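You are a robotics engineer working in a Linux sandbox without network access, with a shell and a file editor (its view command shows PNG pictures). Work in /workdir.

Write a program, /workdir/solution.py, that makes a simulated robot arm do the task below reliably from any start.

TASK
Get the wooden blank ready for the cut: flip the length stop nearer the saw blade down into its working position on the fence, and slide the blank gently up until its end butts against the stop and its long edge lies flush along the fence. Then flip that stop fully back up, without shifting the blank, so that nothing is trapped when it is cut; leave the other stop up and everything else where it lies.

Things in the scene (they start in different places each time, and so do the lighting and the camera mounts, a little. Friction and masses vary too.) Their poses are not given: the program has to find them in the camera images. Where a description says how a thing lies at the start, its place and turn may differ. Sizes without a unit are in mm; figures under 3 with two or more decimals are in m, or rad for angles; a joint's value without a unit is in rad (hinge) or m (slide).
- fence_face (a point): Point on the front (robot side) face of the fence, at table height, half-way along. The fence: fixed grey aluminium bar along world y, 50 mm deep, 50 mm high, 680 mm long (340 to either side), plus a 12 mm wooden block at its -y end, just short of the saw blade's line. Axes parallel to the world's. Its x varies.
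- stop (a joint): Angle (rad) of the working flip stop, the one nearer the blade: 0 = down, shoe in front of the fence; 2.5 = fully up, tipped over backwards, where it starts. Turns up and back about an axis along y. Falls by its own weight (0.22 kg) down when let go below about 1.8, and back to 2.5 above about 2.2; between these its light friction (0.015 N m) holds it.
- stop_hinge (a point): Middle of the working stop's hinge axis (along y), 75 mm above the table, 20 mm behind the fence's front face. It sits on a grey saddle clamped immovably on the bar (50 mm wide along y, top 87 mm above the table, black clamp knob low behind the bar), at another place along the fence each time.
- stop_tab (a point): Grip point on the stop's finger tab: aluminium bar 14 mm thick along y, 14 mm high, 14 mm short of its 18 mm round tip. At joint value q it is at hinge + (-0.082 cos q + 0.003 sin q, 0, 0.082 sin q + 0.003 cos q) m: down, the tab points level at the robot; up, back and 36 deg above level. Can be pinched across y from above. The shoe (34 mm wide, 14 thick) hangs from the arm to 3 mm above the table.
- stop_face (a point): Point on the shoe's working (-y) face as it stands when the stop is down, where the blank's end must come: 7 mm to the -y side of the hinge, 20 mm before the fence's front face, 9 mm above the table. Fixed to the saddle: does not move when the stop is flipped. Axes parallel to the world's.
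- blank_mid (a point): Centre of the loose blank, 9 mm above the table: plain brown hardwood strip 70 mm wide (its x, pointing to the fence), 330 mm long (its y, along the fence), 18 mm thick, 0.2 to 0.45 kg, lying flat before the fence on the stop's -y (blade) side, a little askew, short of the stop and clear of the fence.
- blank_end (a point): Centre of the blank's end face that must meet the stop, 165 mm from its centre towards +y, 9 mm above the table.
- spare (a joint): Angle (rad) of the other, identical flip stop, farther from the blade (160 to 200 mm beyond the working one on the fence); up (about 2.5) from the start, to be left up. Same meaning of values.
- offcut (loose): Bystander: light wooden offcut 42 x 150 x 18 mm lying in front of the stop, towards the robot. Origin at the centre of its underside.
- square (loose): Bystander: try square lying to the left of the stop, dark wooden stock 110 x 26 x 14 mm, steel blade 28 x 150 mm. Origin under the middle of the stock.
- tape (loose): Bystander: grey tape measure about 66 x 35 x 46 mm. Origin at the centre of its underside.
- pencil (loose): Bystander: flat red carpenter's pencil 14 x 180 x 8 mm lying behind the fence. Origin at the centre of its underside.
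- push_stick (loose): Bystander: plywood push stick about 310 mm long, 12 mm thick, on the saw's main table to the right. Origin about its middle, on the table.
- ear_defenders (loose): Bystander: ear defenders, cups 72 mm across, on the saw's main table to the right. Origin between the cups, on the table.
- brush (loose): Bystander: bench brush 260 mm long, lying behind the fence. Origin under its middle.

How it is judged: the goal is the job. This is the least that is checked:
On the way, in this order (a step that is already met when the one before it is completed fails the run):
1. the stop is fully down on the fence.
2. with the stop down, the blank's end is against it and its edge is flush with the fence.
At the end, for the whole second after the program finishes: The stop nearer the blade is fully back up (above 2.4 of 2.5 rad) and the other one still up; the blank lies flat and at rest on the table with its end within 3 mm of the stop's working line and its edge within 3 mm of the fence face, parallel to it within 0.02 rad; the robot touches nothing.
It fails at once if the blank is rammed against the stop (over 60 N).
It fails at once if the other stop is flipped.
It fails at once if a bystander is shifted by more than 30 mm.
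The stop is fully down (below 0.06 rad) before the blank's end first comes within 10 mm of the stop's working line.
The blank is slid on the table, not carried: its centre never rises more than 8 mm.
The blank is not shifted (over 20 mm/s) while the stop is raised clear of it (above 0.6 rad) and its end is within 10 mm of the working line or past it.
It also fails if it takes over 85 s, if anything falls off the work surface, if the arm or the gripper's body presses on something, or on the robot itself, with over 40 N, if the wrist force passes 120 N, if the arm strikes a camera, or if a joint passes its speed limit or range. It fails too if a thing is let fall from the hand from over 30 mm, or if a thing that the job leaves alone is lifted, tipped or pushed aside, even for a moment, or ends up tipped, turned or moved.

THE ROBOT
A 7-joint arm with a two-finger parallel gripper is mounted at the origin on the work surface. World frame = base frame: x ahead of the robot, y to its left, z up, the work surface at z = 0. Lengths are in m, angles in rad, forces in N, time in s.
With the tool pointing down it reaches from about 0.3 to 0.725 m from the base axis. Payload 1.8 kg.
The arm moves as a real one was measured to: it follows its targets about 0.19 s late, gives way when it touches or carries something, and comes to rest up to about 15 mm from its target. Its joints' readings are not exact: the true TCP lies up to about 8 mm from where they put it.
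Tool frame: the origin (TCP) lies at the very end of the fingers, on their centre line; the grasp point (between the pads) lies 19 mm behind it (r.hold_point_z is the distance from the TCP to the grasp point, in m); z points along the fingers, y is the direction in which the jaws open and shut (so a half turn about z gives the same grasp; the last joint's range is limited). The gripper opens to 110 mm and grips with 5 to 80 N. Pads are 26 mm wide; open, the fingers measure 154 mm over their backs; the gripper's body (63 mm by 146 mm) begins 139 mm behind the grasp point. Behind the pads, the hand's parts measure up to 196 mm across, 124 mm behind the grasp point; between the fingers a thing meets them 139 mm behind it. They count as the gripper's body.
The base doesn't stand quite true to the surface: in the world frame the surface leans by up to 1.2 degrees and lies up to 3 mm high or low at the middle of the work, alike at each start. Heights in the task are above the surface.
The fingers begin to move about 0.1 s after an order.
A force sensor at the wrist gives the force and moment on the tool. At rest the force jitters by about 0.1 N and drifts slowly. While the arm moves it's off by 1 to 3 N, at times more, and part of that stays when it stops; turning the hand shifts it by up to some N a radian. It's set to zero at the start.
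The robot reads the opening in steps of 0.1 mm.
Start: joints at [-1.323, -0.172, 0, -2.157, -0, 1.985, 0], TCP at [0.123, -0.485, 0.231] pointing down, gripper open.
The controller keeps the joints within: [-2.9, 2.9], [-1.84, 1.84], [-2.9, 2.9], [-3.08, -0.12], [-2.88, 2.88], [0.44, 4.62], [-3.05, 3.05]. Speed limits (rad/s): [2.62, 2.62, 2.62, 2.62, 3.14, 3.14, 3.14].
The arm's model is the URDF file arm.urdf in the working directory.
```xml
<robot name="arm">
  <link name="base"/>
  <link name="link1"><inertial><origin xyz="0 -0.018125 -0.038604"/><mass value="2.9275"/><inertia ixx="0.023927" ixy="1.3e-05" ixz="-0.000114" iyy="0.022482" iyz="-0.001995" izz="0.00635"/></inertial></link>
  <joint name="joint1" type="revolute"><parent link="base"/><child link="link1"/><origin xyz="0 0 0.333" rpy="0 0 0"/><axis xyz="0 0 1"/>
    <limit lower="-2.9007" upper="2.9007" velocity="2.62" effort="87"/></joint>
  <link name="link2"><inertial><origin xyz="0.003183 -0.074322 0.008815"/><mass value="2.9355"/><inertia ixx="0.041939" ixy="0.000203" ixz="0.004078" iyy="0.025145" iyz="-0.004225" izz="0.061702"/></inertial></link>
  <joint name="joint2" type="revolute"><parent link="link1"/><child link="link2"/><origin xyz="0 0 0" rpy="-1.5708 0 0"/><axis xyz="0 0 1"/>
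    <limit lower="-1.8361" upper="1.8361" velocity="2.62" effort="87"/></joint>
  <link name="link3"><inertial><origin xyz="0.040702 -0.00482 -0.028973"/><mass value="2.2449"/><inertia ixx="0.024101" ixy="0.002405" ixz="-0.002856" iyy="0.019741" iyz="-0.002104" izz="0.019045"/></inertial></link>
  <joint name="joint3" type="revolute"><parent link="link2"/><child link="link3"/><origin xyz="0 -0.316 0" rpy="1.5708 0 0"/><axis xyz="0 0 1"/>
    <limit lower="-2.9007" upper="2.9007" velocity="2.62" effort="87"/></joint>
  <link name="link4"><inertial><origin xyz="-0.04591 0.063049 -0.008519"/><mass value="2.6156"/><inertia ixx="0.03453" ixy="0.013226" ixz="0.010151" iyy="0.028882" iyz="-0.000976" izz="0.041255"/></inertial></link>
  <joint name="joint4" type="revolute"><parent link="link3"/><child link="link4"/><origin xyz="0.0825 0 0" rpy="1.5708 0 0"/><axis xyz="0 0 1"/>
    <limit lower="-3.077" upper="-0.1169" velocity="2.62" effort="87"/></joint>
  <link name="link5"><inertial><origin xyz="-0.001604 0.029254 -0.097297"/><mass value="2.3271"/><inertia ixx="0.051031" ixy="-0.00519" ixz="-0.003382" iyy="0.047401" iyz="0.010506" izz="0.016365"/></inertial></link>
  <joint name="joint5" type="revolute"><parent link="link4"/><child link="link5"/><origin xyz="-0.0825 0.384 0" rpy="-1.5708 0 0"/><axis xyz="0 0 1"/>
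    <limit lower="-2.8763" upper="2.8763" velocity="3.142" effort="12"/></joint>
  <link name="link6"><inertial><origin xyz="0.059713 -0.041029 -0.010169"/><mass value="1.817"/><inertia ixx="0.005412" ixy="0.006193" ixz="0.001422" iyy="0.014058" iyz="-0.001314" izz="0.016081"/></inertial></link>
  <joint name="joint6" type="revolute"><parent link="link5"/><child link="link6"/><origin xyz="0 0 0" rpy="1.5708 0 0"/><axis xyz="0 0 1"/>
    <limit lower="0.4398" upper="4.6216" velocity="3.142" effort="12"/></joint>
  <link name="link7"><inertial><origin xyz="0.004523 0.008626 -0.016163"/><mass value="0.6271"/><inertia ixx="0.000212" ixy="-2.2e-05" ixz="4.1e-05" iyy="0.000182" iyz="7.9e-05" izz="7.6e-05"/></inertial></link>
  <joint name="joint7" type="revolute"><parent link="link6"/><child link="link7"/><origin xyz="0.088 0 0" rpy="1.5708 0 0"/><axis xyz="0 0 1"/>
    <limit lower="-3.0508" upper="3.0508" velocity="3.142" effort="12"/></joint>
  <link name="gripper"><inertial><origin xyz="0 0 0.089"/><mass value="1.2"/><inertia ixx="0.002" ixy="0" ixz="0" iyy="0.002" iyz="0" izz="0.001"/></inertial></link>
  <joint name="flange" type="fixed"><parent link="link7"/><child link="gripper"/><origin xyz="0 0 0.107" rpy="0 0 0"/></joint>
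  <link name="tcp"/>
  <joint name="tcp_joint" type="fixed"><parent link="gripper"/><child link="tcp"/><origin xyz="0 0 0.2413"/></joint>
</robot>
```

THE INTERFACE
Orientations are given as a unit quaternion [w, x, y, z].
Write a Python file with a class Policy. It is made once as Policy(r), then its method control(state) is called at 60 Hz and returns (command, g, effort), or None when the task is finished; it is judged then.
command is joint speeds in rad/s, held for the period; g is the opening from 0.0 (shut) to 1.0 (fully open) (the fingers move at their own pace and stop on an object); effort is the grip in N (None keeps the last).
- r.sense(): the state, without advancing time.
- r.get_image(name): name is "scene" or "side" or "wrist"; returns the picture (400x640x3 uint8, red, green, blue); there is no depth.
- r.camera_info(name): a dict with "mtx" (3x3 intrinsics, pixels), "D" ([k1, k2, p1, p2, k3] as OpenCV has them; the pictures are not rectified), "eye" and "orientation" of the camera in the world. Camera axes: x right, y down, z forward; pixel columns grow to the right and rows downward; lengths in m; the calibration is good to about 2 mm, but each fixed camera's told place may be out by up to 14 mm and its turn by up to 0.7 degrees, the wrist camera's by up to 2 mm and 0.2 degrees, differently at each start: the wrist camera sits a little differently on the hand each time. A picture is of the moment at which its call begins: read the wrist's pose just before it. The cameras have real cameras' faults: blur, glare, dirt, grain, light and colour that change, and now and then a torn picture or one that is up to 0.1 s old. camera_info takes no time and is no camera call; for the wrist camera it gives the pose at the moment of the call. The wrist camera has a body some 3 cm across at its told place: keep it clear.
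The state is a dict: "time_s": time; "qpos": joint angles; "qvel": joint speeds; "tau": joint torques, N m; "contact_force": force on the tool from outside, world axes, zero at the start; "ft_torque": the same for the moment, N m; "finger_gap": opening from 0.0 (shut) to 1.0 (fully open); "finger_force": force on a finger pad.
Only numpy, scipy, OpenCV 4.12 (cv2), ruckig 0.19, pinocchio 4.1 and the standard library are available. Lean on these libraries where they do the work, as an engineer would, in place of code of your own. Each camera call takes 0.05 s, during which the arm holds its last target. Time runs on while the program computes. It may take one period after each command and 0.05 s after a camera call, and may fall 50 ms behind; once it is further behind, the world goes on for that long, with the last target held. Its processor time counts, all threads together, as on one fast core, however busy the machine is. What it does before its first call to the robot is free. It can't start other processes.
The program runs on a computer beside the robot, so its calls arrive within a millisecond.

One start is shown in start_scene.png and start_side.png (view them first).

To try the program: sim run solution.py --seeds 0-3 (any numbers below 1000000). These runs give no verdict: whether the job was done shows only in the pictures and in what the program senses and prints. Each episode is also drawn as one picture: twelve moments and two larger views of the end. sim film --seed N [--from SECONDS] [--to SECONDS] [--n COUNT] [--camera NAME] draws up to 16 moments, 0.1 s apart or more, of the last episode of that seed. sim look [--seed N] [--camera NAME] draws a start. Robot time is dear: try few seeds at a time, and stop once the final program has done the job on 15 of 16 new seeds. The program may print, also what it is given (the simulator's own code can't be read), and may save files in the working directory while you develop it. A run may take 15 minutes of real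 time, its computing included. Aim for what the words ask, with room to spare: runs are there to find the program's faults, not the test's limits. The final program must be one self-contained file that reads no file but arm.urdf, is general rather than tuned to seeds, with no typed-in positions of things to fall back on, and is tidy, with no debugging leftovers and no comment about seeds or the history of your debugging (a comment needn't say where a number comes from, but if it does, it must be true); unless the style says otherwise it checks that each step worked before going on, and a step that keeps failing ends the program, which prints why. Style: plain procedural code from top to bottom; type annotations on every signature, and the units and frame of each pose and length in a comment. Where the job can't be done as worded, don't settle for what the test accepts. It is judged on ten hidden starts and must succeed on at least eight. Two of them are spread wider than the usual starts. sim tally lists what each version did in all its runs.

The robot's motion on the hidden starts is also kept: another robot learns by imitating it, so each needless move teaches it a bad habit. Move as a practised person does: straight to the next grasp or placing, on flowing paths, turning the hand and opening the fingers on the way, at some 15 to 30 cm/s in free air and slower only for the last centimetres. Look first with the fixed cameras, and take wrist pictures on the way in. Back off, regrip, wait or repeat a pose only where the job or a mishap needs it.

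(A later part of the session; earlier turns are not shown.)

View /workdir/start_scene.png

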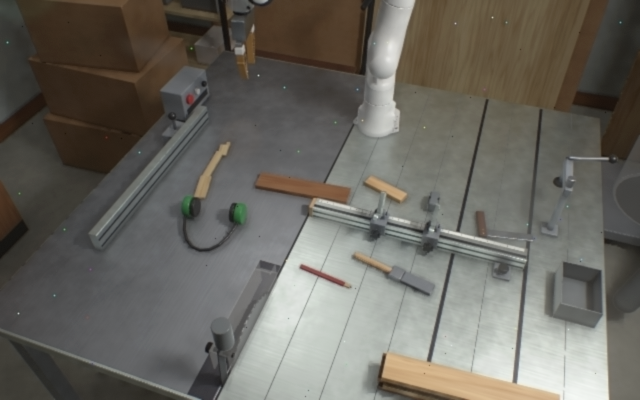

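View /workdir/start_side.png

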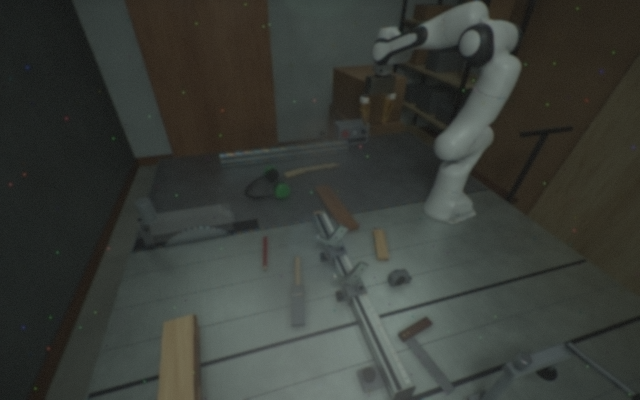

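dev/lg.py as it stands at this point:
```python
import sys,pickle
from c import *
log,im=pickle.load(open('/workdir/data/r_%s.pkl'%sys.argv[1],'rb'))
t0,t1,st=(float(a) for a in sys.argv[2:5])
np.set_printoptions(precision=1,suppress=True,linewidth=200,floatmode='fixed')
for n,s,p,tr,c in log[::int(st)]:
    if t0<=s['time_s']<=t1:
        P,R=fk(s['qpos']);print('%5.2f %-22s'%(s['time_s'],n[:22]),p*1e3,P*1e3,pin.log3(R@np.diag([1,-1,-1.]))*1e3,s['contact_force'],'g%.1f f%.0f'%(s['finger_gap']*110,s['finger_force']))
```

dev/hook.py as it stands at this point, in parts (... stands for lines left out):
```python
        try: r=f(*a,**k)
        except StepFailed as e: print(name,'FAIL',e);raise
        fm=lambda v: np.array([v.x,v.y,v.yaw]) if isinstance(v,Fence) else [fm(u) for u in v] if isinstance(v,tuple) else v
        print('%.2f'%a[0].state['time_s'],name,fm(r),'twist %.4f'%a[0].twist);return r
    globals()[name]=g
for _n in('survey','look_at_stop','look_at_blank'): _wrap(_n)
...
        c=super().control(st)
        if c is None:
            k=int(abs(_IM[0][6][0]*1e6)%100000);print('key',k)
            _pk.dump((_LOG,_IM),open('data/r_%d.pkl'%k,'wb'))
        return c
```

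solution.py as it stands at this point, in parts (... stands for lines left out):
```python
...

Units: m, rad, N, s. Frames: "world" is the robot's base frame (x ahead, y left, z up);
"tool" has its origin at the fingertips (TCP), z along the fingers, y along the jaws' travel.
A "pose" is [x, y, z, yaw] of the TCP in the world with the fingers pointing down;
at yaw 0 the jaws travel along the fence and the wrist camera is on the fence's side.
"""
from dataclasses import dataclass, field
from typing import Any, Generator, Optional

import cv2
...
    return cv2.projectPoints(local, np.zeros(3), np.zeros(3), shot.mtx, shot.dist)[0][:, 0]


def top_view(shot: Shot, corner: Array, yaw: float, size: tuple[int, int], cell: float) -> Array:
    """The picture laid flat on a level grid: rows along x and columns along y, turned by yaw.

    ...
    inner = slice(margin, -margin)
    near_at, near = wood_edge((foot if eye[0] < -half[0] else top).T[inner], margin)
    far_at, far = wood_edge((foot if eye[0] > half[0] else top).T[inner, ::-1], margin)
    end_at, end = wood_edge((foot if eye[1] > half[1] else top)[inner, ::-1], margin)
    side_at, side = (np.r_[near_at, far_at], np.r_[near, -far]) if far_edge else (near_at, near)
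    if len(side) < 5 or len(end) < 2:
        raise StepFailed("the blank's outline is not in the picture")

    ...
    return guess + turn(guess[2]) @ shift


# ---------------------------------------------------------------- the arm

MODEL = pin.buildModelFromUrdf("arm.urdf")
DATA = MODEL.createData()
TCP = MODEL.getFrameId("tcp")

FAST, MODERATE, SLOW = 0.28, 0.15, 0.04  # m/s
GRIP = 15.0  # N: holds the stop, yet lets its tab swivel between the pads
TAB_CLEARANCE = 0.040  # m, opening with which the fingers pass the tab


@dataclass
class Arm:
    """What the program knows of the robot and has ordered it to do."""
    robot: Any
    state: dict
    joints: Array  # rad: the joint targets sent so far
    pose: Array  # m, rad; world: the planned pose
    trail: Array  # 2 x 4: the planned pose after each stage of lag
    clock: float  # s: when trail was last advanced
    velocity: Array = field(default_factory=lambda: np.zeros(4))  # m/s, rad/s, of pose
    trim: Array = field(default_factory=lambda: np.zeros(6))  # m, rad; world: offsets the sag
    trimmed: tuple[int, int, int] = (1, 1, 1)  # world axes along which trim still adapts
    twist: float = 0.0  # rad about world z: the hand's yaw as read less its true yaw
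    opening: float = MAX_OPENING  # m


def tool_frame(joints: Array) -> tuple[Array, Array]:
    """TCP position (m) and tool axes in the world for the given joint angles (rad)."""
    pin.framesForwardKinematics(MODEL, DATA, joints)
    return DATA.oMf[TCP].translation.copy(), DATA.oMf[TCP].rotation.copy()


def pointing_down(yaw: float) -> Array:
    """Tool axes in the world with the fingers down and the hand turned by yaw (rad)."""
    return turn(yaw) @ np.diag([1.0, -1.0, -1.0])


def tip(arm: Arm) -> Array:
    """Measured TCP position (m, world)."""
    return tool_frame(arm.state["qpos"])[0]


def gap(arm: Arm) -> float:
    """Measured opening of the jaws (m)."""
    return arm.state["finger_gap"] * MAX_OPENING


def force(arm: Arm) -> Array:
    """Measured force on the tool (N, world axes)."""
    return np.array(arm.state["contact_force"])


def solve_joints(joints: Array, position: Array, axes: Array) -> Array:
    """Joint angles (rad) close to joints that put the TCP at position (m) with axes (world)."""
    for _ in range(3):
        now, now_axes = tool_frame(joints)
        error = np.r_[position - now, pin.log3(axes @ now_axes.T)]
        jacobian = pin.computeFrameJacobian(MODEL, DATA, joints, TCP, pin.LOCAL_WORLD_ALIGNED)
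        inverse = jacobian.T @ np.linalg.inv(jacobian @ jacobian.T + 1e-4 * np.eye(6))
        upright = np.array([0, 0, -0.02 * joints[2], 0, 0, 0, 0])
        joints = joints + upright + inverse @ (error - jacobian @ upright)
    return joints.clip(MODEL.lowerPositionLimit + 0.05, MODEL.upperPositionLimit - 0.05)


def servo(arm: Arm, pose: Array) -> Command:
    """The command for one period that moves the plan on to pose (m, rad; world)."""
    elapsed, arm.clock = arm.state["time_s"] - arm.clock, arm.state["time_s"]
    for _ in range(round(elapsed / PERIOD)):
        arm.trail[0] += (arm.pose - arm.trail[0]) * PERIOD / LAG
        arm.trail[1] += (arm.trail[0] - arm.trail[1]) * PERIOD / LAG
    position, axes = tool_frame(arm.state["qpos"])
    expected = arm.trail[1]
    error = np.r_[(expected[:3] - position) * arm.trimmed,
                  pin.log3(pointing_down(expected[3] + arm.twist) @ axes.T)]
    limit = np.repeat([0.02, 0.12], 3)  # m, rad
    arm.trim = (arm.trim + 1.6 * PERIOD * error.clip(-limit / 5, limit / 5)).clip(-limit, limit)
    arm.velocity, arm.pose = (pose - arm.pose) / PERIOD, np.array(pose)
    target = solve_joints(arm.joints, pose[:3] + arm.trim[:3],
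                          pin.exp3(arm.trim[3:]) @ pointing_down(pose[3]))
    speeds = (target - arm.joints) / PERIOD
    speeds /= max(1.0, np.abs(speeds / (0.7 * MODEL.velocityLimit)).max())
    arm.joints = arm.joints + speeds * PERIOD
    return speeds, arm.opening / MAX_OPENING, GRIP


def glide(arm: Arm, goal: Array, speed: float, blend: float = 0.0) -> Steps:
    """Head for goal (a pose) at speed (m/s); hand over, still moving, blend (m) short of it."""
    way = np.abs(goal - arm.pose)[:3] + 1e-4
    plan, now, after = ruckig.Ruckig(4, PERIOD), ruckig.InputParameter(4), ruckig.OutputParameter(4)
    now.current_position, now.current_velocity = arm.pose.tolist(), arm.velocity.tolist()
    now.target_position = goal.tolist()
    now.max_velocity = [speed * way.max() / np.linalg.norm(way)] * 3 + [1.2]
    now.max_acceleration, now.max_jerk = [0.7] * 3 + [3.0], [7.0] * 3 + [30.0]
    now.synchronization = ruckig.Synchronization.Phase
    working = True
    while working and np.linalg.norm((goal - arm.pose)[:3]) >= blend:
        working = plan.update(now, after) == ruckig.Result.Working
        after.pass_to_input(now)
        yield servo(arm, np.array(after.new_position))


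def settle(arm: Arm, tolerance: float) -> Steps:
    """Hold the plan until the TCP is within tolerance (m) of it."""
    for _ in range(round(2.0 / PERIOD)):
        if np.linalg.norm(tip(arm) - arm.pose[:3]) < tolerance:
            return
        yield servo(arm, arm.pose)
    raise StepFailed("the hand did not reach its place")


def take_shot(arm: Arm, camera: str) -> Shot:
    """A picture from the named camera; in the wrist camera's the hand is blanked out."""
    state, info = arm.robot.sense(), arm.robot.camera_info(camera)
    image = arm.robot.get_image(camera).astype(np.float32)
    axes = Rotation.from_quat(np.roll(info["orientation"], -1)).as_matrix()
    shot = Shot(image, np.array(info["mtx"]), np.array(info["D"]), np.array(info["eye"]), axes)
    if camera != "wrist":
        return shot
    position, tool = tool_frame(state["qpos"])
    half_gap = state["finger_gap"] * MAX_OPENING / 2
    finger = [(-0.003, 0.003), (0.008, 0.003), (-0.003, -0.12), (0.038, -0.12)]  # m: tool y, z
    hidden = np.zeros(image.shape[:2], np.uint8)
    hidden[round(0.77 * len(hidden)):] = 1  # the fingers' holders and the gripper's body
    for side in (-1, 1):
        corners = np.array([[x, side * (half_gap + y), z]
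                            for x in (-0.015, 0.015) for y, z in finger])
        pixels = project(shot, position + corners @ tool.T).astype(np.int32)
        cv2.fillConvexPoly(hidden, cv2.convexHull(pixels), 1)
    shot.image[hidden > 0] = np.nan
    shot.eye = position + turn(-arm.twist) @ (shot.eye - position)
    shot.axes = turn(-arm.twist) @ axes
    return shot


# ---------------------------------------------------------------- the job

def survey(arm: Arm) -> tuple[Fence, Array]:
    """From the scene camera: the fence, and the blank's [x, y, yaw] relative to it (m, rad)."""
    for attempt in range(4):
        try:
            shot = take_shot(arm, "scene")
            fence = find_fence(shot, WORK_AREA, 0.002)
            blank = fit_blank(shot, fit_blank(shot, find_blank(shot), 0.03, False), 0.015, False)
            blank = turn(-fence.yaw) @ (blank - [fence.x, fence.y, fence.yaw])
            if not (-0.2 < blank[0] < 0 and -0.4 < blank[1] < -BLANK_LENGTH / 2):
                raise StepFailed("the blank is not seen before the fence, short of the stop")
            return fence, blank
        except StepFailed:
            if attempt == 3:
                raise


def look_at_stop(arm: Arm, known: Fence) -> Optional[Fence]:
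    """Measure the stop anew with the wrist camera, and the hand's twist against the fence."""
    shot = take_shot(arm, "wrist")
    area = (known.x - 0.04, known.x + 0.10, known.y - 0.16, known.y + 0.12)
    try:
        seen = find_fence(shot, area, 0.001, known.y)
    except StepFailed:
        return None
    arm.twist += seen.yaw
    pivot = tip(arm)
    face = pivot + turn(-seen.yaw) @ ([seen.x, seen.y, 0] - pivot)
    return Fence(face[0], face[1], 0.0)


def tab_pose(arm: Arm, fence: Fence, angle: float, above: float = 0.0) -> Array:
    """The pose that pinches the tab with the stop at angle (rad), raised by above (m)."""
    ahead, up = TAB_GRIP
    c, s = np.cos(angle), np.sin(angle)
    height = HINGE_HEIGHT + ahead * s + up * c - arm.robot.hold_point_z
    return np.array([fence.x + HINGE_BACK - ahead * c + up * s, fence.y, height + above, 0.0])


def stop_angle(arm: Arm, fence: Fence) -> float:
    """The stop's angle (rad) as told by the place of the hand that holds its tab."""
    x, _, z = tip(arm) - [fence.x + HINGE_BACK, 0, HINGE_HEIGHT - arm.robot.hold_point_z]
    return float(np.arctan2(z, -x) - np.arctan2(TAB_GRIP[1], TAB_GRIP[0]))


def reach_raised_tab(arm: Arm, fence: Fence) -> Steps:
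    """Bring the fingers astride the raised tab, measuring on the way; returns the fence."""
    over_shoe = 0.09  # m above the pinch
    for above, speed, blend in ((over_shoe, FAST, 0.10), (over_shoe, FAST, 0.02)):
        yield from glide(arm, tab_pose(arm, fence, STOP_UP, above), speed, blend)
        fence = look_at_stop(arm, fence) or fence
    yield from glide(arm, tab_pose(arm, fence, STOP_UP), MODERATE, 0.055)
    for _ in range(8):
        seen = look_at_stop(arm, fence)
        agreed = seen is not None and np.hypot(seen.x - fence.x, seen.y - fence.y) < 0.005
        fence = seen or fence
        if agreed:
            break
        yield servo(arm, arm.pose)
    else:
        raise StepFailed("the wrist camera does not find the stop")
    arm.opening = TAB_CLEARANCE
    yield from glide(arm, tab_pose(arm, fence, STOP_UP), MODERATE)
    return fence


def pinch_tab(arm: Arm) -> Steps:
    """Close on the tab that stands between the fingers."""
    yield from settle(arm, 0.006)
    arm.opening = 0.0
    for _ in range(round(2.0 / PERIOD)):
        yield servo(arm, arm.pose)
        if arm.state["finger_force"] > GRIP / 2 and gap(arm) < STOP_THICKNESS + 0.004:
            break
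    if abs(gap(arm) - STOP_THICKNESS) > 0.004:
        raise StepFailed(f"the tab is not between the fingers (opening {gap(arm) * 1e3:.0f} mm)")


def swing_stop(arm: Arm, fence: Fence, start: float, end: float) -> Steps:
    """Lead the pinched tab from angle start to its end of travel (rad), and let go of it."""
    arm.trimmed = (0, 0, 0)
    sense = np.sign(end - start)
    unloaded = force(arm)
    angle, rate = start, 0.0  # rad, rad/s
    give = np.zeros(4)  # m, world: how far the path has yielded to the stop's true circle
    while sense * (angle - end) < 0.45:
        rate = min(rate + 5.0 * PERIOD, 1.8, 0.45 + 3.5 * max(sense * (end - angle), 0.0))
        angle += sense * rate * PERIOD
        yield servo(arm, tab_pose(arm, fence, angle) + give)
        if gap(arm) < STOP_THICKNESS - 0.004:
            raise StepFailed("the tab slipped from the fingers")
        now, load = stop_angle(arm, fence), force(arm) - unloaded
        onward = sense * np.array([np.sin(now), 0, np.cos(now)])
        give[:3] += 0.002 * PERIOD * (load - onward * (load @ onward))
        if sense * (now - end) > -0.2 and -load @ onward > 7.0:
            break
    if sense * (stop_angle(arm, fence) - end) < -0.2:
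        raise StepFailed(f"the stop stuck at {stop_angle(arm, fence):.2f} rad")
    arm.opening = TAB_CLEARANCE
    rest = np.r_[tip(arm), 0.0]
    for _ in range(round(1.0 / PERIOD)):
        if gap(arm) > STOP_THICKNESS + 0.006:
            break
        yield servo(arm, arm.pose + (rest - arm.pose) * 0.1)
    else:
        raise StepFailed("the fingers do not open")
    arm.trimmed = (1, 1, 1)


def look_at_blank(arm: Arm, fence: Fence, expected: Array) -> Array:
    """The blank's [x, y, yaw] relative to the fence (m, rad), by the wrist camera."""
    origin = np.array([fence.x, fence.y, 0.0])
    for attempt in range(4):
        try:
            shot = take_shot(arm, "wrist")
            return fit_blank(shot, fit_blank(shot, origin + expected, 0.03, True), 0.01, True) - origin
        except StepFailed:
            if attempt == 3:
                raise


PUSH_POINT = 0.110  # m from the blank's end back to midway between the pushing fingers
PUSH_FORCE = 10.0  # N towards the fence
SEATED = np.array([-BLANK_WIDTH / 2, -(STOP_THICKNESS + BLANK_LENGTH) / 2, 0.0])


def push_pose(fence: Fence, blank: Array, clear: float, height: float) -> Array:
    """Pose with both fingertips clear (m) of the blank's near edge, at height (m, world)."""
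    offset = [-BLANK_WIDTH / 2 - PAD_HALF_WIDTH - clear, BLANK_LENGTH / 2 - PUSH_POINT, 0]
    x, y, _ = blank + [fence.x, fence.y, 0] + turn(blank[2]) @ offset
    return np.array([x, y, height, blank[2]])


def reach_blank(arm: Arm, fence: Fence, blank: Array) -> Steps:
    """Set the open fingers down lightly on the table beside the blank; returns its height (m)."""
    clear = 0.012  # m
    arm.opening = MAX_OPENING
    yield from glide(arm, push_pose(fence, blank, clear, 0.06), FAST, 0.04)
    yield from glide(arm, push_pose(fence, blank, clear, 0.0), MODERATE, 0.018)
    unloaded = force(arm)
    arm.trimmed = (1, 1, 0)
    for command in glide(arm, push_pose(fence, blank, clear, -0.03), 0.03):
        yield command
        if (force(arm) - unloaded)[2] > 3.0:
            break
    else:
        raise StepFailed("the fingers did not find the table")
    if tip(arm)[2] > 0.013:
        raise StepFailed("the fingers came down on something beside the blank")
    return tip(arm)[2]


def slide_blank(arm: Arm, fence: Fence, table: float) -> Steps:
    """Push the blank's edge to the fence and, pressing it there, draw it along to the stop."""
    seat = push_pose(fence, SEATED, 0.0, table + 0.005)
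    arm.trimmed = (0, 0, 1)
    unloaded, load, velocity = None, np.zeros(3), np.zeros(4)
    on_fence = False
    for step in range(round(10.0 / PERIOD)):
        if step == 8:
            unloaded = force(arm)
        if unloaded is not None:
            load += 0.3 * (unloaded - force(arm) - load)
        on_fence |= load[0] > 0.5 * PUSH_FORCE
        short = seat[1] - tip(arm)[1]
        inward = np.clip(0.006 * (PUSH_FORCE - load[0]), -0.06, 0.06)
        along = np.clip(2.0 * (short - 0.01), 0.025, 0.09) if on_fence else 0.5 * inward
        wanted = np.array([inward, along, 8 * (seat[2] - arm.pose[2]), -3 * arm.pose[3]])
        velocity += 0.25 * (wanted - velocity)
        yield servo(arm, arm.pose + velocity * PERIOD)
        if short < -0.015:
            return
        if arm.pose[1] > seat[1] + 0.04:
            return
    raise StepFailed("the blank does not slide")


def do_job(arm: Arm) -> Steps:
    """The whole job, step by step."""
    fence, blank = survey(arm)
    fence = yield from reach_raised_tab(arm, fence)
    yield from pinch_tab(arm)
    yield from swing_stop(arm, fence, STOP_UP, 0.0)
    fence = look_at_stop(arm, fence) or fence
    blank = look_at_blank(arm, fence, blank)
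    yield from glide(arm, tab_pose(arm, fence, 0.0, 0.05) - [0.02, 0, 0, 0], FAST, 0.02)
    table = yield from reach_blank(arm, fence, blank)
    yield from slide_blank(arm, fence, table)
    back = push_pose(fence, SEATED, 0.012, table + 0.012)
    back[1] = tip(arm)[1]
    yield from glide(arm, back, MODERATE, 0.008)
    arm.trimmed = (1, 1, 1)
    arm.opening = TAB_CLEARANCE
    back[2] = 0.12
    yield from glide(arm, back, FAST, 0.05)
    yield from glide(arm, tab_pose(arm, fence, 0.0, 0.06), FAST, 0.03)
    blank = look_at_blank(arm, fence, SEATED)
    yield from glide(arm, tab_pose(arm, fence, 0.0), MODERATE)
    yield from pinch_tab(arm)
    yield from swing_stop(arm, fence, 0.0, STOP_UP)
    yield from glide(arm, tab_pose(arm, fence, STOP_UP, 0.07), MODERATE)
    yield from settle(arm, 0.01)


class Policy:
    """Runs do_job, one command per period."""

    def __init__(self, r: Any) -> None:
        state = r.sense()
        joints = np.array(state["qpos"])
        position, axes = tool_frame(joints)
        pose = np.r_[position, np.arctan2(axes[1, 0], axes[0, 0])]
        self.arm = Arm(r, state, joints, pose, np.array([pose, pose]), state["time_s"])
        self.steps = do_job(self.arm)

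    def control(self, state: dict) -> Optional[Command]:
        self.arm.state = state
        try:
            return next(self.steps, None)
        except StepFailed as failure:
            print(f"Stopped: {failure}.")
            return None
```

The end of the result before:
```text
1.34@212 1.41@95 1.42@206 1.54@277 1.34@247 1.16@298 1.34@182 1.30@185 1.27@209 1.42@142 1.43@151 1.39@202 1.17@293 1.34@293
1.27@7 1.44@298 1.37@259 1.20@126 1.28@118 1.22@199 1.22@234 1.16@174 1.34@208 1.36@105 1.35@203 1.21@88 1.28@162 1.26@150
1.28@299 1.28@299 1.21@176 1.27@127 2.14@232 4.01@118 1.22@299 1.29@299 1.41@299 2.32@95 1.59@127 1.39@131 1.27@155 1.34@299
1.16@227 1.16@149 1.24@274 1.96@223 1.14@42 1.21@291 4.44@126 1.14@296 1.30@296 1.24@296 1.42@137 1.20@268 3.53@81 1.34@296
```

```bash
cd /workdir; python3 - <<'E'
s=open('solution.py').read()
s=s[:s.index('# ---------------------------------------------------------------- the arm')]
def rep(a,b):
    global s
    assert s.count(a)==1,a
    s=s.replace(a,b)
rep('''A "pose" is [x, y, z, yaw] of the TCP in the world with the fingers pointing down;
at yaw 0 the jaws travel along the fence and the wrist camera is on the fence's side.
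''','''A "pose" is [x, y, z, yaw, lean] of the TCP in the world. At yaw and lean 0 the fingers point
down, the jaws travel along the fence and the wrist camera is on the side away from the robot;
yaw turns the hand about z, and lean tips the fingers' ends towards the fence.
A blank's "place" is [x, y, yaw] of its centre.
''')
rep('''    end_at, end = wood_edge((foot if eye[1] > half[1] else top)[inner, ::-1], margin)
''','''    end_at, end = wood_edge((foot if eye[1] > half[1] else top)[inner, ::-1], margin)
    end_at, end = end_at[end_at < 0], end[end_at < 0]  # the shoe mirrors the other half
''')
rep('''def top_view(''','''def is_torn(shot: Shot) -> bool:
    """Whether the picture is pieced from two moments, which leaves a seam one row wide."""
    grey = cv2.blur(np.nan_to_num(shot.image[..., 1]), (7, 1))
    steps = np.abs(np.diff(grey, axis=0))
    clear = ~np.isnan(cv2.blur(shot.image[..., 1] * 0, (1, 1)))
    return False


def top_view(''') if 0 else None
s+='''# ---------------------------------------------------------------- the arm

MODEL = pin.buildModelFromUrdf("arm.urdf")
DATA = MODEL.createData()
TCP = MODEL.getFrameId("tcp")

FAST, MODERATE, SLOW = 0.28, 0.18, 0.035  # m/s
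GRIP = 15.0  # N: holds the stop, yet lets its tab swivel between the pads
ALL_AXES = np.ones(6)  # weights of world x, y, z and of the turns about them


@dataclass
class Move:
    """A straight move from rest to rest. Moves overlap in time, which rounds their corners."""
    shift: Array  # m, rad; world: change of pose
    profile: ruckig.Trajectory  # share of the shift that is done, against time
    time: float = 0.0  # s


@dataclass
class Arm:
    """What the program knows of the robot and has ordered it to do."""
    robot: Any
    state: dict
    joints: Array  # rad: the joint targets sent so far
    pose: Array  # m, rad; world: the planned pose now
    goal: Array  # m, rad; world: the planned pose once all moves are done
    trail: Array  # 2 x 5: the planned pose after each stage of lag
    clock: float  # s: when trail was last advanced
    moves: list[Move] = field(default_factory=list)
    trim: Array = field(default_factory=lambda: np.zeros(6))  # m, rad; world: offsets the sag
    pull: Array = field(default_factory=lambda: np.zeros(6))  # m, rad; world: stiffens the arm
    twist: float = 0.0  # rad about world z: the hand's yaw as read less its true yaw
    opening: float = MAX_OPENING  # m


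def tool_frame(joints: Array) -> tuple[Array, Array]:
    """TCP position (m) and tool axes in the world for the given joint angles (rad)."""
    pin.framesForwardKinematics(MODEL, DATA, joints)
    return DATA.oMf[TCP].translation.copy(), DATA.oMf[TCP].rotation.copy()


def tool_axes(arm: Arm, pose: Array) -> Array:
    """The tool's axes in the world, as the joints will read them, at pose (m, rad; world)."""
    lean = pin.exp3(np.array([0.0, -pose[4], 0.0]))
    return turn(pose[3]) @ lean @ turn(arm.twist) @ np.diag([1.0, -1.0, -1.0])


def tip(arm: Arm) -> Array:
    """Measured TCP position (m, world)."""
    return tool_frame(arm.state["qpos"])[0]


def gap(arm: Arm) -> float:
    """Measured opening of the jaws (m)."""
    return arm.state["finger_gap"] * MAX_OPENING


def force(arm: Arm) -> Array:
    """Measured force on the tool (N, world axes)."""
    return np.array(arm.state["contact_force"])


def solve_joints(joints: Array, position: Array, axes: Array) -> Array:
    """Joint angles (rad) close to joints that put the TCP at position (m) with axes (world)."""
    for _ in range(3):
        now, now_axes = tool_frame(joints)
        error = np.r_[position - now, pin.log3(axes @ now_axes.T)]
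        jacobian = pin.computeFrameJacobian(MODEL, DATA, joints, TCP, pin.LOCAL_WORLD_ALIGNED)
        inverse = jacobian.T @ np.linalg.inv(jacobian @ jacobian.T + 1e-4 * np.eye(6))
        elbow_up = np.array([0, 0, -0.02 * joints[2], 0, 0, 0, 0])
        joints = joints + elbow_up + inverse @ (error - jacobian @ elbow_up)
    return joints.clip(MODEL.lowerPositionLimit + 0.05, MODEL.upperPositionLimit - 0.05)


def servo(arm: Arm, trimmed: Array = ALL_AXES) -> Command:
    """Advance the plan by one period and return the command that follows it.

    The error against the lagging plan is fed back, and at low speed also summed up along the
    trimmed axes; leave out those on which the hand bears against something.
    """
    elapsed, arm.clock = arm.state["time_s"] - arm.clock, arm.state["time_s"]
    for _ in range(round(elapsed / PERIOD)):
        arm.trail[0] += (arm.pose - arm.trail[0]) * PERIOD / LAG
        arm.trail[1] += (arm.trail[0] - arm.trail[1]) * PERIOD / LAG
    position, axes = tool_frame(arm.state["qpos"])
    expected = arm.trail[1]
    error = np.r_[expected[:3] - position, pin.log3(tool_axes(arm, expected) @ axes.T)]
    limit = np.repeat([0.012, 0.05], 3)  # m, rad
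    slow = np.linalg.norm((arm.trail[0] - expected)[:3]) / LAG < 0.07
    drift = 2.5 * error if slow else -2.0 * arm.trim
    arm.trim = (arm.trim + PERIOD * drift * trimmed).clip(-limit, limit)
    arm.pull += 0.4 * (0.7 * error - arm.pull)

    arm.pose = arm.goal.copy()
    for move in arm.moves:
        move.time += PERIOD
        arm.pose -= move.shift * (1 - move.profile.at_time(move.time)[0][0])
    arm.moves = [move for move in arm.moves if move.time < move.profile.duration]
    offset = arm.trim + arm.pull
    target = solve_joints(arm.joints, arm.pose[:3] + offset[:3],
                          pin.exp3(offset[3:]) @ tool_axes(arm, arm.pose))
    speeds = (target - arm.joints) / PERIOD
    speeds /= max(1.0, np.abs(speeds / (0.7 * MODEL.velocityLimit)).max())
    arm.joints = arm.joints + speeds * PERIOD
    return speeds, arm.opening / MAX_OPENING, GRIP


def aim(arm: Arm, goal: Array, speed: float) -> None:
    """Add the move that takes the plan on to goal (m, rad; world) at speed (m/s)."""
    shift = goal - arm.goal
    length = max(np.linalg.norm(shift[:3]), 0.15 * np.abs(shift[3:]).max(), 1e-4)  # m
    task, profile = ruckig.InputParameter(1), ruckig.Trajectory(1)
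    task.current_position, task.target_position = [0.0], [1.0]
    task.max_velocity, task.max_acceleration = [speed / length], [0.7 / length]
    task.max_jerk = [5.0 / length]
    ruckig.Ruckig(1).calculate(task, profile)
    arm.moves.append(Move(shift, profile))
    arm.goal = goal.copy()


def halt(arm: Arm) -> None:
    """Drop the moves under way and keep the plan where it is."""
    arm.moves, arm.goal = [], arm.pose.copy()


def glide(arm: Arm, goal: Array, speed: float, blend: float = 0.0) -> Steps:
    """Head for goal (m, rad; world) at speed (m/s); hand over, moving, blend (m) short of it."""
    aim(arm, goal, speed)
    while arm.moves and np.linalg.norm((goal - arm.pose)[:3]) >= blend:
        yield servo(arm)


def wait_for(arm: Arm, done: Callable[[], bool], failure: str, trimmed: Array = ALL_AXES) -> Steps:
    """Carry on with the plan until done() holds; give up after 3 s."""
    deadline = arm.state["time_s"] + 3.0
    while not done():
        if arm.state["time_s"] > deadline:
            raise StepFailed(failure)
        yield servo(arm, trimmed)


def arrive(arm: Arm, tolerance: float) -> Steps:
    """Carry on with the plan until the TCP is within tolerance (m) of its goal."""
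    yield from wait_for(arm, lambda: np.linalg.norm(tip(arm) - arm.goal[:3]) < tolerance,
                        "the hand did not reach its place")


def is_torn(image: Array) -> bool:
    """Whether a picture is pieced from two moments, which leaves a seam one row wide."""
    steps = np.abs(np.diff(cv2.blur(image[..., 1], (7, 1)), axis=0)).mean(1)
    return bool((steps[1:-1] > 1.7 * np.maximum(steps[:-2], steps[2:])).any())


def take_shot(arm: Arm, camera: str) -> Shot:
    """A picture from the named camera; in the wrist camera's the hand is blanked out."""
    state, info = arm.robot.sense(), arm.robot.camera_info(camera)
    image = arm.robot.get_image(camera).astype(np.float32)
    axes = Rotation.from_quat(np.roll(info["orientation"], -1)).as_matrix()
    shot = Shot(image, np.array(info["mtx"]), np.array(info["D"]), np.array(info["eye"]), axes)
    if camera != "wrist":
        return shot
    open_rows = round(0.77 * len(image))  # below them are the finger holders and the body
    if np.abs(state["qvel"]).max() > 0.1 and is_torn(image[:open_rows]):
        raise StepFailed("the wrist camera's picture is torn")
    position, tool = tool_frame(state["qpos"])
    half_gap = state["finger_gap"] * MAX_OPENING / 2
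    finger = [(-0.003, 0.003), (0.008, 0.003), (-0.003, -0.12), (0.038, -0.12)]  # m: tool y, z
    hidden = np.zeros(image.shape[:2], np.uint8)
    hidden[open_rows:] = 1
    for side in (-1, 1):
        corners = np.array([[x, side * (half_gap + y), z]
                            for x in (-0.015, 0.015) for y, z in finger])
        pixels = project(shot, position + corners @ tool.T).astype(np.int32)
        cv2.fillConvexPoly(hidden, cv2.convexHull(pixels), 1)
    shot.image[hidden > 0] = np.nan
    shot.eye = position + turn(-arm.twist) @ (shot.eye - position)
    shot.axes = turn(-arm.twist) @ axes
    return shot


def look(arm: Arm, camera: str, read: Callable[[Shot], Any], tries: int = 6) -> Steps:
    """Return what read makes of a picture, taking another on the way if it makes nothing."""
    for tries_left in reversed(range(tries)):
        try:
            return read(take_shot(arm, camera))
        except StepFailed:
            if not tries_left:
                raise
        for _ in range(4):
            yield servo(arm)


# ---------------------------------------------------------------- the job

TAB_OPENING = 0.050  # m, with which the fingers pass the tab
PUSH_POINT = 0.110  # m from the blank's end back to midway between the pushing fingers
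PUSH_FORCE = 10.0  # N towards the fence
PUSH_LEAN = 0.12  # rad, so that the pads' ends still lead when the arm gives way
SEATED = np.array([-BLANK_WIDTH / 2, -(STOP_THICKNESS + BLANK_LENGTH) / 2, 0.0])  # m, fence frame


def in_fence_frame(fence: Fence, place: Array) -> Array:
    """A place (m, rad; world) in the frame with its origin at the fence's face beside the stop."""
    return turn(-fence.yaw) @ (place - [fence.x, fence.y, fence.yaw])


def read_scene(shot: Shot) -> tuple[Fence, Array]:
    """The fence (world) and the blank's place (m, rad; fence frame) in the scene picture."""
    fence = find_fence(shot, WORK_AREA, 0.002)
    place = find_blank(shot)
    for reach in (0.03, 0.015):
        place = fit_blank(shot, place, reach, far_edge=False)
    blank = in_fence_frame(fence, place)
    if not (-0.2 < blank[0] < 0 and -0.4 < blank[1] < SEATED[1]):
        raise StepFailed("the blank is not seen before the fence, short of the stop")
    return fence, blank


def read_fence(shot: Shot, known: Fence) -> Fence:
    """The fence (world) in a wrist picture, sought around where it is known to be."""
    area = (known.x - 0.04, known.x + 0.10, known.y - 0.16, known.y + 0.12)
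    return find_fence(shot, area, 0.001, known.y)


def read_corner(shot: Shot, known: Fence, expected: Array) -> tuple[Fence, Array]:
    """The fence (world) and the blank's place (m, rad; fence frame) in a wrist picture."""
    fence = read_fence(shot, known)
    place = turn(fence.yaw) @ expected + [fence.x, fence.y, fence.yaw]
    for reach in (0.035, 0.01):
        place = fit_blank(shot, place, reach, far_edge=True)
    return fence, in_fence_frame(fence, place)


def square_up(arm: Arm, seen: Fence) -> Fence:
    """The fence lies along world y: put its seeming turn down to the hand, and undo it."""
    arm.twist += seen.yaw
    pivot = tip(arm)
    x, y, _ = pivot + turn(-seen.yaw) @ ([seen.x, seen.y, 0] - pivot)
    return Fence(x, y, 0.0)


def tab_pose(arm: Arm, fence: Fence, angle: float, above: float = 0.0) -> Array:
    """The pose (world) that pinches the tab with the stop at angle (rad), raised by above (m)."""
    ahead, up = TAB_GRIP
    c, s = np.cos(angle), np.sin(angle)
    height = HINGE_HEIGHT + ahead * s + up * c - arm.robot.hold_point_z
    return np.array([fence.x + HINGE_BACK - ahead * c + up * s, fence.y, height + above, 0, 0])


def stop_angle(arm: Arm, fence: Fence) -> float:
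    """The stop's angle (rad) as told by the place of the hand that holds its tab."""
    x, _, z = tip(arm) - [fence.x + HINGE_BACK, 0, HINGE_HEIGHT - arm.robot.hold_point_z]
    return float(np.arctan2(z, -x) - np.arctan2(TAB_GRIP[1], TAB_GRIP[0]))


def push_pose(fence: Fence, blank: Array, clear: float, height: float) -> Array:
    """The pose (world) at height (m) with both fingertips clear (m) of the blank's near edge."""
    offset = [-BLANK_WIDTH / 2 - PAD_HALF_WIDTH - clear, BLANK_LENGTH / 2 - PUSH_POINT, 0]
    x, y, _ = blank + [fence.x, fence.y, 0] + turn(blank[2]) @ offset
    return np.array([x, y, height, blank[2], PUSH_LEAN])


def reach_raised_tab(arm: Arm, fence: Fence) -> Steps:
    """Bring the fingers astride the raised tab, measuring on the way in; returns the fence."""
    over_shoe = 0.09  # m above the pinch
    yield from glide(arm, tab_pose(arm, fence, STOP_UP, over_shoe), FAST, 0.06)
    for count in range(8):
        seen = yield from look(arm, "wrist", lambda shot: read_fence(shot, fence))
        seen = square_up(arm, seen)
        agreed = count > 0 and np.hypot(seen.x - fence.x, seen.y - fence.y) < 0.008
        fence = seen
        if agreed:
            break
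        yield from glide(arm, tab_pose(arm, fence, STOP_UP, over_shoe), MODERATE, np.inf)
        for _ in range(12):
            yield servo(arm)
    else:
        raise StepFailed("the wrist pictures do not agree on where the stop is")
    yield from lower_onto_tab(arm, fence, STOP_UP)
    return fence


def lower_onto_tab(arm: Arm, fence: Fence, angle: float) -> Steps:
    """From above it, come down astride the tab of the stop that stands at angle (rad)."""
    aim(arm, tab_pose(arm, fence, angle), MODERATE)
    yield from wait_for(arm, lambda: abs(tip(arm)[1] - fence.y) < 0.008,
                        "the hand did not get over the tab")
    arm.opening = TAB_OPENING
    yield from arrive(arm, 0.006)


def swing_stop(arm: Arm, fence: Fence, start: float, end: float) -> Steps:
    """Pinch the tab at angle start, lead it to its end of travel (rad), and let go of it."""
    held = np.zeros(6)
    unloaded = force(arm)
    arm.opening = 0.0
    yield from wait_for(
        arm, lambda: gap(arm) < STOP_THICKNESS + 0.004 and arm.state["finger_force"] > GRIP / 2,
        "the fingers did not close on the tab", held)
    sense = np.sign(end - start)
    angle, rate = start, 0.0  # rad, rad/s
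    give = np.zeros(5)  # m, world: how far the path has yielded to the stop's true circle
    while sense * (angle - end) < 0.45:
        if gap(arm) < STOP_THICKNESS - 0.005:
            raise StepFailed("the tab is not between the fingers")
        now, load = stop_angle(arm, fence), force(arm) - unloaded
        onward = sense * np.array([np.sin(now), 0, np.cos(now)])
        if sense * (now - end) > -0.2 and -load @ onward > 7.0:
            break
        give[:3] += 0.001 * PERIOD * (load - onward * (load @ onward))
        rate = min(rate + 5.0 * PERIOD, 1.8, 0.45 + 3.5 * max(sense * (end - angle), 0.0))
        angle += sense * rate * PERIOD
        arm.goal = tab_pose(arm, fence, angle) + give
        yield servo(arm, held)
    if sense * (stop_angle(arm, fence) - end) < -0.2:
        raise StepFailed(f"the stop stuck at {stop_angle(arm, fence):.2f} rad")
    arm.opening = TAB_OPENING
    aim(arm, np.r_[tip(arm), 0, 0], MODERATE)
    yield from wait_for(arm, lambda: gap(arm) > STOP_THICKNESS + 0.002,
                        "the fingers did not open", held)


def reach_blank(arm: Arm, fence: Fence, blank: Array) -> Steps:
    """Set the open fingers down lightly beside the blank; returns the table's z (m, world)."""
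    clear = 0.012  # m
    yield from glide(arm, push_pose(fence, blank, clear, 0.09), FAST, 0.15)
    arm.opening = MAX_OPENING
    yield from glide(arm, arm.goal, FAST, 0.05)
    yield from glide(arm, push_pose(fence, blank, clear, 0.011), MODERATE, 0.004)
    unloaded = force(arm)
    aim(arm, push_pose(fence, blank, clear, -0.03), SLOW)
    yield from wait_for(arm, lambda: (force(arm) - unloaded)[2] > 3.0,
                        "the fingers did not find the table", np.array([1, 1, 0, 1, 1, 1]))
    halt(arm)
    if tip(arm)[2] > 0.013:
        raise StepFailed("the fingers came down on something beside the blank")
    return tip(arm)[2]


def slide_blank(arm: Arm, fence: Fence, table: float) -> Steps:
    """Push the blank to the fence and, pressing it there, draw it along until it meets the stop.

    table is the table's z (m, world). The fingers slip on the wood before they can ram the stop.
    """
    seat = push_pose(fence, SEATED, 0.0, table + 0.007)
    only_height = np.array([0, 0, 1, 0, 0, 0])
    aim(arm, np.r_[arm.goal[:2], seat[2], arm.goal[3:]], MODERATE)
    velocity, load = np.zeros(5), np.zeros(3)  # m/s and rad/s of the plan; N on the blank
    unloaded, on_fence = force(arm), False
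    for step in range(round(8.0 / PERIOD)):
        if step < 15:
            unloaded += 0.3 * (force(arm) - unloaded)
        load += 0.3 * (unloaded - force(arm) - load)
        on_fence |= load[0] > 0.5 * PUSH_FORCE
        short = seat[1] - tip(arm)[1]
        if on_fence and (short < -0.012 or (short < 0.008 and load[1] > 0.9 * PUSH_FORCE)):
            break
        inward = np.clip(0.008 * (PUSH_FORCE - load[0]), -0.07, 0.07)
        along = np.clip(3.0 * (short - 0.015), 0.03, 0.10) if on_fence else 0.45 * inward
        velocity += 0.2 * ([inward, along, 0, -3 * arm.goal[3], 0] - velocity)
        arm.goal += velocity * PERIOD
        yield servo(arm, only_height)
    else:
        raise StepFailed("the blank does not slide up to the stop")
    pressed = tip(arm)
    aim(arm, np.r_[pressed[0] - 0.014, pressed[1], seat[2:]], MODERATE)
    yield from wait_for(arm, lambda: (unloaded - force(arm))[0] < 3.0,
                        "the fingers did not come off the blank", only_height)


def do_job(arm: Arm) -> Steps:
    """The whole job, step by step."""
    fence, blank = yield from look(arm, "scene", read_scene)

    fence = yield from reach_raised_tab(arm, fence)
    yield from swing_stop(arm, fence, STOP_UP, 0.0)
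    over_tab = 0.055  # m above the pinch
    aim(arm, tab_pose(arm, fence, 0.0, over_tab), FAST)
    seen, blank = yield from look(arm, "wrist", lambda shot: read_corner(shot, fence, blank))
    fence = square_up(arm, seen)
    yield from glide(arm, arm.goal, FAST, 0.025)

    for _ in range(3):
        table = yield from reach_blank(arm, fence, blank)
        yield from slide_blank(arm, fence, table)
        rest = tab_pose(arm, fence, 0.0, over_tab)
        yield from glide(arm, np.r_[arm.goal[:2], rest[2:]], FAST, 0.07)
        arm.opening = TAB_OPENING
        yield from glide(arm, rest, FAST, 0.015)
        _, blank = yield from look(arm, "wrist", lambda shot: read_corner(shot, fence, SEATED))
        if (np.abs(blank - SEATED) < [0.003, 0.003, 0.015]).all():
            break
    else:
        raise StepFailed("the blank will not lie against the fence and the stop")

    yield from lower_onto_tab(arm, fence, 0.0)
    yield from swing_stop(arm, fence, 0.0, STOP_UP)
    yield from glide(arm, tab_pose(arm, fence, STOP_UP, 0.07), MODERATE)
    yield from arrive(arm, 0.015)


class Policy:
    """Runs do_job, one command per period."""

    def __init__(self, r: Any) -> None:
        state = r.sense()
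        joints = np.array(state["qpos"])
        position, axes = tool_frame(joints)
        pose = np.r_[position, np.arctan2(axes[1, 0], axes[0, 0]), 0.0]  # m, rad; world
        self.arm = Arm(r, state, joints, pose, pose.copy(), np.array([pose, pose]), state["time_s"])
        self.steps = do_job(self.arm)

    def control(self, state: dict) -> Optional[Command]:
        self.arm.state = state
        try:
            return next(self.steps, None)
        except StepFailed as failure:
            print(f"Stopped: {failure}.")
            return None
'''
rep("Any, Generator","Any, Callable, Generator")
rep("        yield from glide(arm, tab_pose(arm, fence, STOP_UP, over_shoe), MODERATE, np.inf)\n","        aim(arm, tab_pose(arm, fence, STOP_UP, over_shoe), MODERATE)\n")
open('solution.py','w').write(s)
E
cat > dev/hook.py <<'E'


import pickle as _pk, sys as _sys
_LOG=[];_IM=[];_A=[]
np.set_printoptions(precision=4,suppress=True,linewidth=150)
_servo=servo
def servo(arm,*a):
    f=_sys._getframe(1);n=f.f_code.co_name
    if n in('glide','wait_for','look'): n=f.f_back.f_code.co_name[:13]+':'+n
    c=_servo(arm,*a);_LOG.append((n,arm.state,arm.pose.copy(),arm.trim.copy(),c));return c
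_ts=take_shot
def take_shot(arm,cam):
    _A[:]=[arm]
    try: s=_ts(arm,cam)
    except StepFailed: print('%.2f torn'%arm.state['time_s']);raise
    _IM.append((cam,arm.state['time_s'],'',s.image.astype(np.float16),s.mtx,s.dist,s.eye,s.axes));return s
def _wrap(name):
    f=globals()[name]
    def g(*a,**k):
        try: r=f(*a,**k)
        except StepFailed as e: print(name,'FAIL',e);raise
        fm=lambda v: np.array([v.x,v.y,v.yaw]) if isinstance(v,Fence) else [fm(u) for u in v] if isinstance(v,tuple) else v
        if _sys._getframe(1).f_code.co_name!='read_corner': print('%.2f'%_A[0].state['time_s'],name,fm(r),'twist %.4f'%_A[0].twist)
        return r
    globals()[name]=g
for _n in('read_scene','read_fence','read_corner'): _wrap(_n)
_P=Policy
class Policy(_P):
    def control(self,st):
        c=super().control(st)
        if c is None:
            k=int(abs(_IM[0][6][0]*1e6)%100000);print('key',k)
            _pk.dump((_LOG,_IM),open('data/r_%d.pkl'%k,'wb'))
        return c
E
cat solution.py dev/hook.py > dev/run.py; sim run dev/run.py --seeds 0; cd dev;  python3 lg.py 16267 2.8 30 6
```

```text
seed 0: ran (8.83 s)
  peaks (forces smoothed over 0.04 s; joint_speed as a share of its limit): {'wrist_N': 12.69, 'joint_speed': 0.29}
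  printed:
    0.00 read_scene [array([0.5419, 0.1775, 0.0132]), array([-0.0698, -0.2462,  0.0716])] twist 0.0000
    3.10 read_fence [0.5708 0.1723 0.0319] twist 0.0000
    3.35 torn
    3.47 read_fence [0.5727 0.168  0.0001] twist 0.0319
    read_corner FAIL the blank's outline is not in the picture
    read_corner FAIL the blank's outline is not in the picture
    read_corner FAIL the blank's outline is not in the picture
    read_corner FAIL the blank's outline is not in the picture
    read_corner FAIL the blank's outline is not in the picture
    read_corner FAIL the blank's outline is not in the picture
    Stopped: the blank's outline is not in the picture.
    key 16267
seed 0 drawn, picture: /workdir/pics/film_9_0.png
1 run
 2.85 reach_raised_:glide    [ 555.5   80.8  198.5 -192.8    0.0] [516.0  39.9 203.6] [   8.5   -2.4 -274.4] [-3.8 -2.1  0.8] g109.9 f0
 2.95 reach_raised_:glide    [ 572.5  103.1  197.2 -148.5    0.0] [534.0  61.4 202.6] [  10.5   -6.5 -230.5] [-3.7 -1.5  0.7] g109.9 f0
 3.05 reach_raised_:glide    [ 589.5  125.3  195.9 -104.2    0.0] [552.7  83.4 201.0] [  12.9  -12.0 -186.7] [-4.7 -2.8  1.1] g109.9 f0
 3.20 reach_raised_tab       [605.5 145.8 194.6 -63.0   0.0] [579.1 117.4 197.8] [  15.5  -15.9 -125.3] [-4.1 -1.6  0.2] g109.9 f0
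 3.30 reach_raised_tab       [621.1 161.0 193.7 -31.5   0.0] [592.0 136.1 195.1] [ 14.2 -12.1 -81.4] [-4.2 -1.9 -0.5] g109.9 f0
 3.45 reach_raised_:look     [637.9 169.7 193.1 -11.0   0.0] [609.8 157.1 193.6] [ 12.4  -7.6 -20.4] [-4.8 -1.4  0.7] g109.9 f0
 3.60 arrive:wait_for        [651.8 172.6 192.0  -1.5   0.0] [628.4 169.0 193.9] [13.4 -9.2  3.4] [-4.9 -1.6 -0.6] g109.9 f0
 3.70 arrive:wait_for        [659.2 171.9 186.3  -0.0   0.0] [639.2 171.7 193.5] [13.1 -9.2 11.3] [-4.9 -2.3  0.4] g95.9 f0
 3.80 arrive:wait_for        [660.6 171.1 173.8   0.0   0.0] [650.0 171.8 191.9] [11.2 -9.9 17.5] [-4.2 -2.5  1.2] g60.6 f0
 3.90 arrive:wait_for        [660.5 170.4 156.6   0.0   0.0] [658.0 170.5 185.8] [ 8.1 -9.4 20.6] [-3.6 -2.7  0.7] g51.3 f0
 4.00 arrive:wait_for        [660.4 169.6 138.6   0.0   0.0] [657.9 168.5 173.2] [ 1.7  4.4 22.2] [-5.7 -2.4  0.4] g50.2 f0
 4.10 arrive:wait_for        [660.3 168.8 121.4   0.0   0.0] [659.4 168.6 156.8] [-1.4  8.3 23.7] [-4.4 -2.9  0.6] g50.0 f0
 4.20 arrive:wait_for        [660.2 168.2 109.0   0.0   0.0] [662.1 169.5 137.9] [-1.8  3.1 25.3] [-3.8 -2.9  0.7] g50.0 f0
 4.30 arrive:wait_for        [660.2 168.0 103.5   0.0   0.0] [661.9 168.8 119.3] [-3.6  3.4 26.3] [-4.4 -2.5 -0.5] g50.0 f0
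 4.40 swing_stop:wait_for    [660.2 168.0 102.8   0.0   0.0] [659.8 166.6 106.0] [-6.6  8.7 26.4] [-5.5 -2.2 -1.5] g50.0 f0
 4.50 swing_stop:wait_for    [660.2 168.0 102.8   0.0   0.0] [659.0 164.7 101.1] [-8.9 11.0 26.3] [-4.8 -2.6 -1.3] g48.5 f0
 4.60 swing_stop:wait_for    [660.2 168.0 102.8   0.0   0.0] [660.2 164.4 101.8] [-9.0  7.5 26.3] [-4.6  1.6 -0.7] g17.9 f7
 4.70 swing_stop             [658.8 167.9 104.7   0.0   0.0] [660.2 167.3 102.0] [-3.3  6.5 26.0] [-5.5 -2.1 -1.4] g12.5 f15
 4.80 swing_stop             [654.8 167.9 109.8   0.0   0.0] [660.2 167.3 102.0] [-4.3  6.3 26.4] [-5.4 -2.2 -1.2] g12.5 f15
 4.90 swing_stop             [647.4 167.8 117.4   0.0   0.0] [660.2 167.3 102.2] [-5.0  5.9 26.7] [-5.3 -2.4 -1.9] g12.5 f15
 5.00 swing_stop             [636.0 167.8 125.9   0.0   0.0] [659.0 167.4 104.0] [-5.6  5.0 27.4] [-4.2 -2.7 -3.2] g12.5 f15
 5.10 swing_stop             [622.8 167.7 132.5   0.0   0.0] [655.0 167.3 109.0] [-6.2  3.0 29.2] [-3.4 -2.4 -5.6] g12.5 f15
 5.20 swing_stop             [608.6 167.6 136.6   0.0   0.0] [647.2 167.3 117.1] [-6.8  0.8 32.6] [-2.3 -3.5 -5.5] g12.6 f15
 5.30 swing_stop             [593.9 167.4 138.1   0.0   0.0] [635.1 167.2 126.3] [-7.7  0.4 37.5] [-1.6 -3.2 -4.6] g12.8 f15
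 5.40 swing_stop             [579.1 167.3 136.9   0.0   0.0] [620.7 167.2 133.5] [-7.8 -0.5 41.8] [-2.5 -2.3 -4.2] g12.8 f15
 5.50 swing_stop             [564.9 167.2 133.2   0.0   0.0] [607.5 167.3 137.3] [-6.8 -7.0 42.6] [-1.8 -3.3 -0.5] g12.8 f15
 5.60 swing_stop             [551.5 167.1 127.4   0.0   0.0] [595.0 167.4 138.5] [ -5.5 -14.5  42.3] [-1.1 -2.5  2.6] g12.8 f15
 5.70 swing_stop             [539.4 167.1 119.4   0.0   0.0] [581.5 167.5 137.6] [ -4.5 -16.9  42.2] [-1.5 -2.8  5.1] g12.8 f15
 5.80 swing_stop             [528.9 167.0 109.5   0.0   0.0] [566.7 167.6 133.8] [ -4.1 -14.7  42.4] [-2.5 -2.7  6.8] g12.8 f15
 5.90 swing_stop             [520.3 166.8  97.9   0.0   0.0] [551.6 167.8 126.6] [ -4.0 -10.2  42.7] [-4.6 -3.3  7.9] g12.8 f15
 6.00 swing_stop             [514.1 166.8  85.4   0.0   0.0] [537.2 168.1 115.5] [-3.9 -4.4 42.9] [-5.2 -1.2  7.0] g12.6 f15
 6.10 swing_stop             [510.9 166.9  75.5   0.0   0.0] [525.0 168.4 101.1] [-3.8  0.7 43.1] [-6.4 -0.7  5.0] g12.5 f15
 6.20 swing_stop             [509.6 167.1  68.4   0.0   0.0] [517.2 168.7  87.0] [-2.9 -0.0 43.2] [-5.4 -0.3  2.1] g12.2 f15
 6.30 swing_stop             [509.1 167.2  63.3   0.0   0.0] [513.8 169.0  77.1] [-1.4 -3.6 42.8] [-5.4 -0.4  1.3] g12.2 f15
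 6.40 swing_stop             [509.0 167.4  59.5   0.0   0.0] [512.4 169.1  71.6] [-0.9 -3.2 42.4] [-5.0  0.2  1.4] g12.2 f15
 6.50 swing_stop             [509.1 167.6  55.8   0.0   0.0] [511.8 169.1  68.3] [-1.1 -0.9 42.2] [-5.6  0.1  2.0] g12.2 f15
 6.60 swing_stop             [509.3 167.8  52.1   0.0   0.0] [511.3 169.2  65.1] [-1.3  0.1 42.1] [-5.6 -0.3  2.2] g12.2 f15
 6.70 swing_stop             [509.7 168.0  48.4   0.0   0.0] [510.9 169.3  61.0] [-1.1 -0.2 42.0] [-4.8 -0.1  2.5] g12.2 f15
 6.80 swing_stop:wait_for    [510.0 168.1  46.7   0.0   0.0] [510.9 169.4  57.4] [-0.8 -0.7 41.8] [-9.6 -1.5 16.0] g12.2 f15
 6.90 do_job:look            [510.2 168.4  49.2   0.0   0.0] [510.9 169.3  57.5] [-0.8 -1.1 41.7] [-5.0 -2.0  2.0] g16.9 f0
 7.10 do_job:look            [510.5 168.9  55.8   0.0   0.0] [509.1 164.6  48.6] [-4.8  9.3 34.8] [-4.6 -2.5 -0.2] g49.2 f0
 7.25 do_job:look            [510.7 169.2  65.8   0.0   0.0] [509.4 164.9  47.8] [-4.9  9.2 35.2] [-5.0 -2.5 -0.5] g50.0 f0
 7.45 do_job:look            [510.7 168.9  79.1   0.0   0.0] [516.4 169.9  58.6] [  1.0 -10.7  39.9] [-4.9 -1.6 -0.6] g50.0 f0
```

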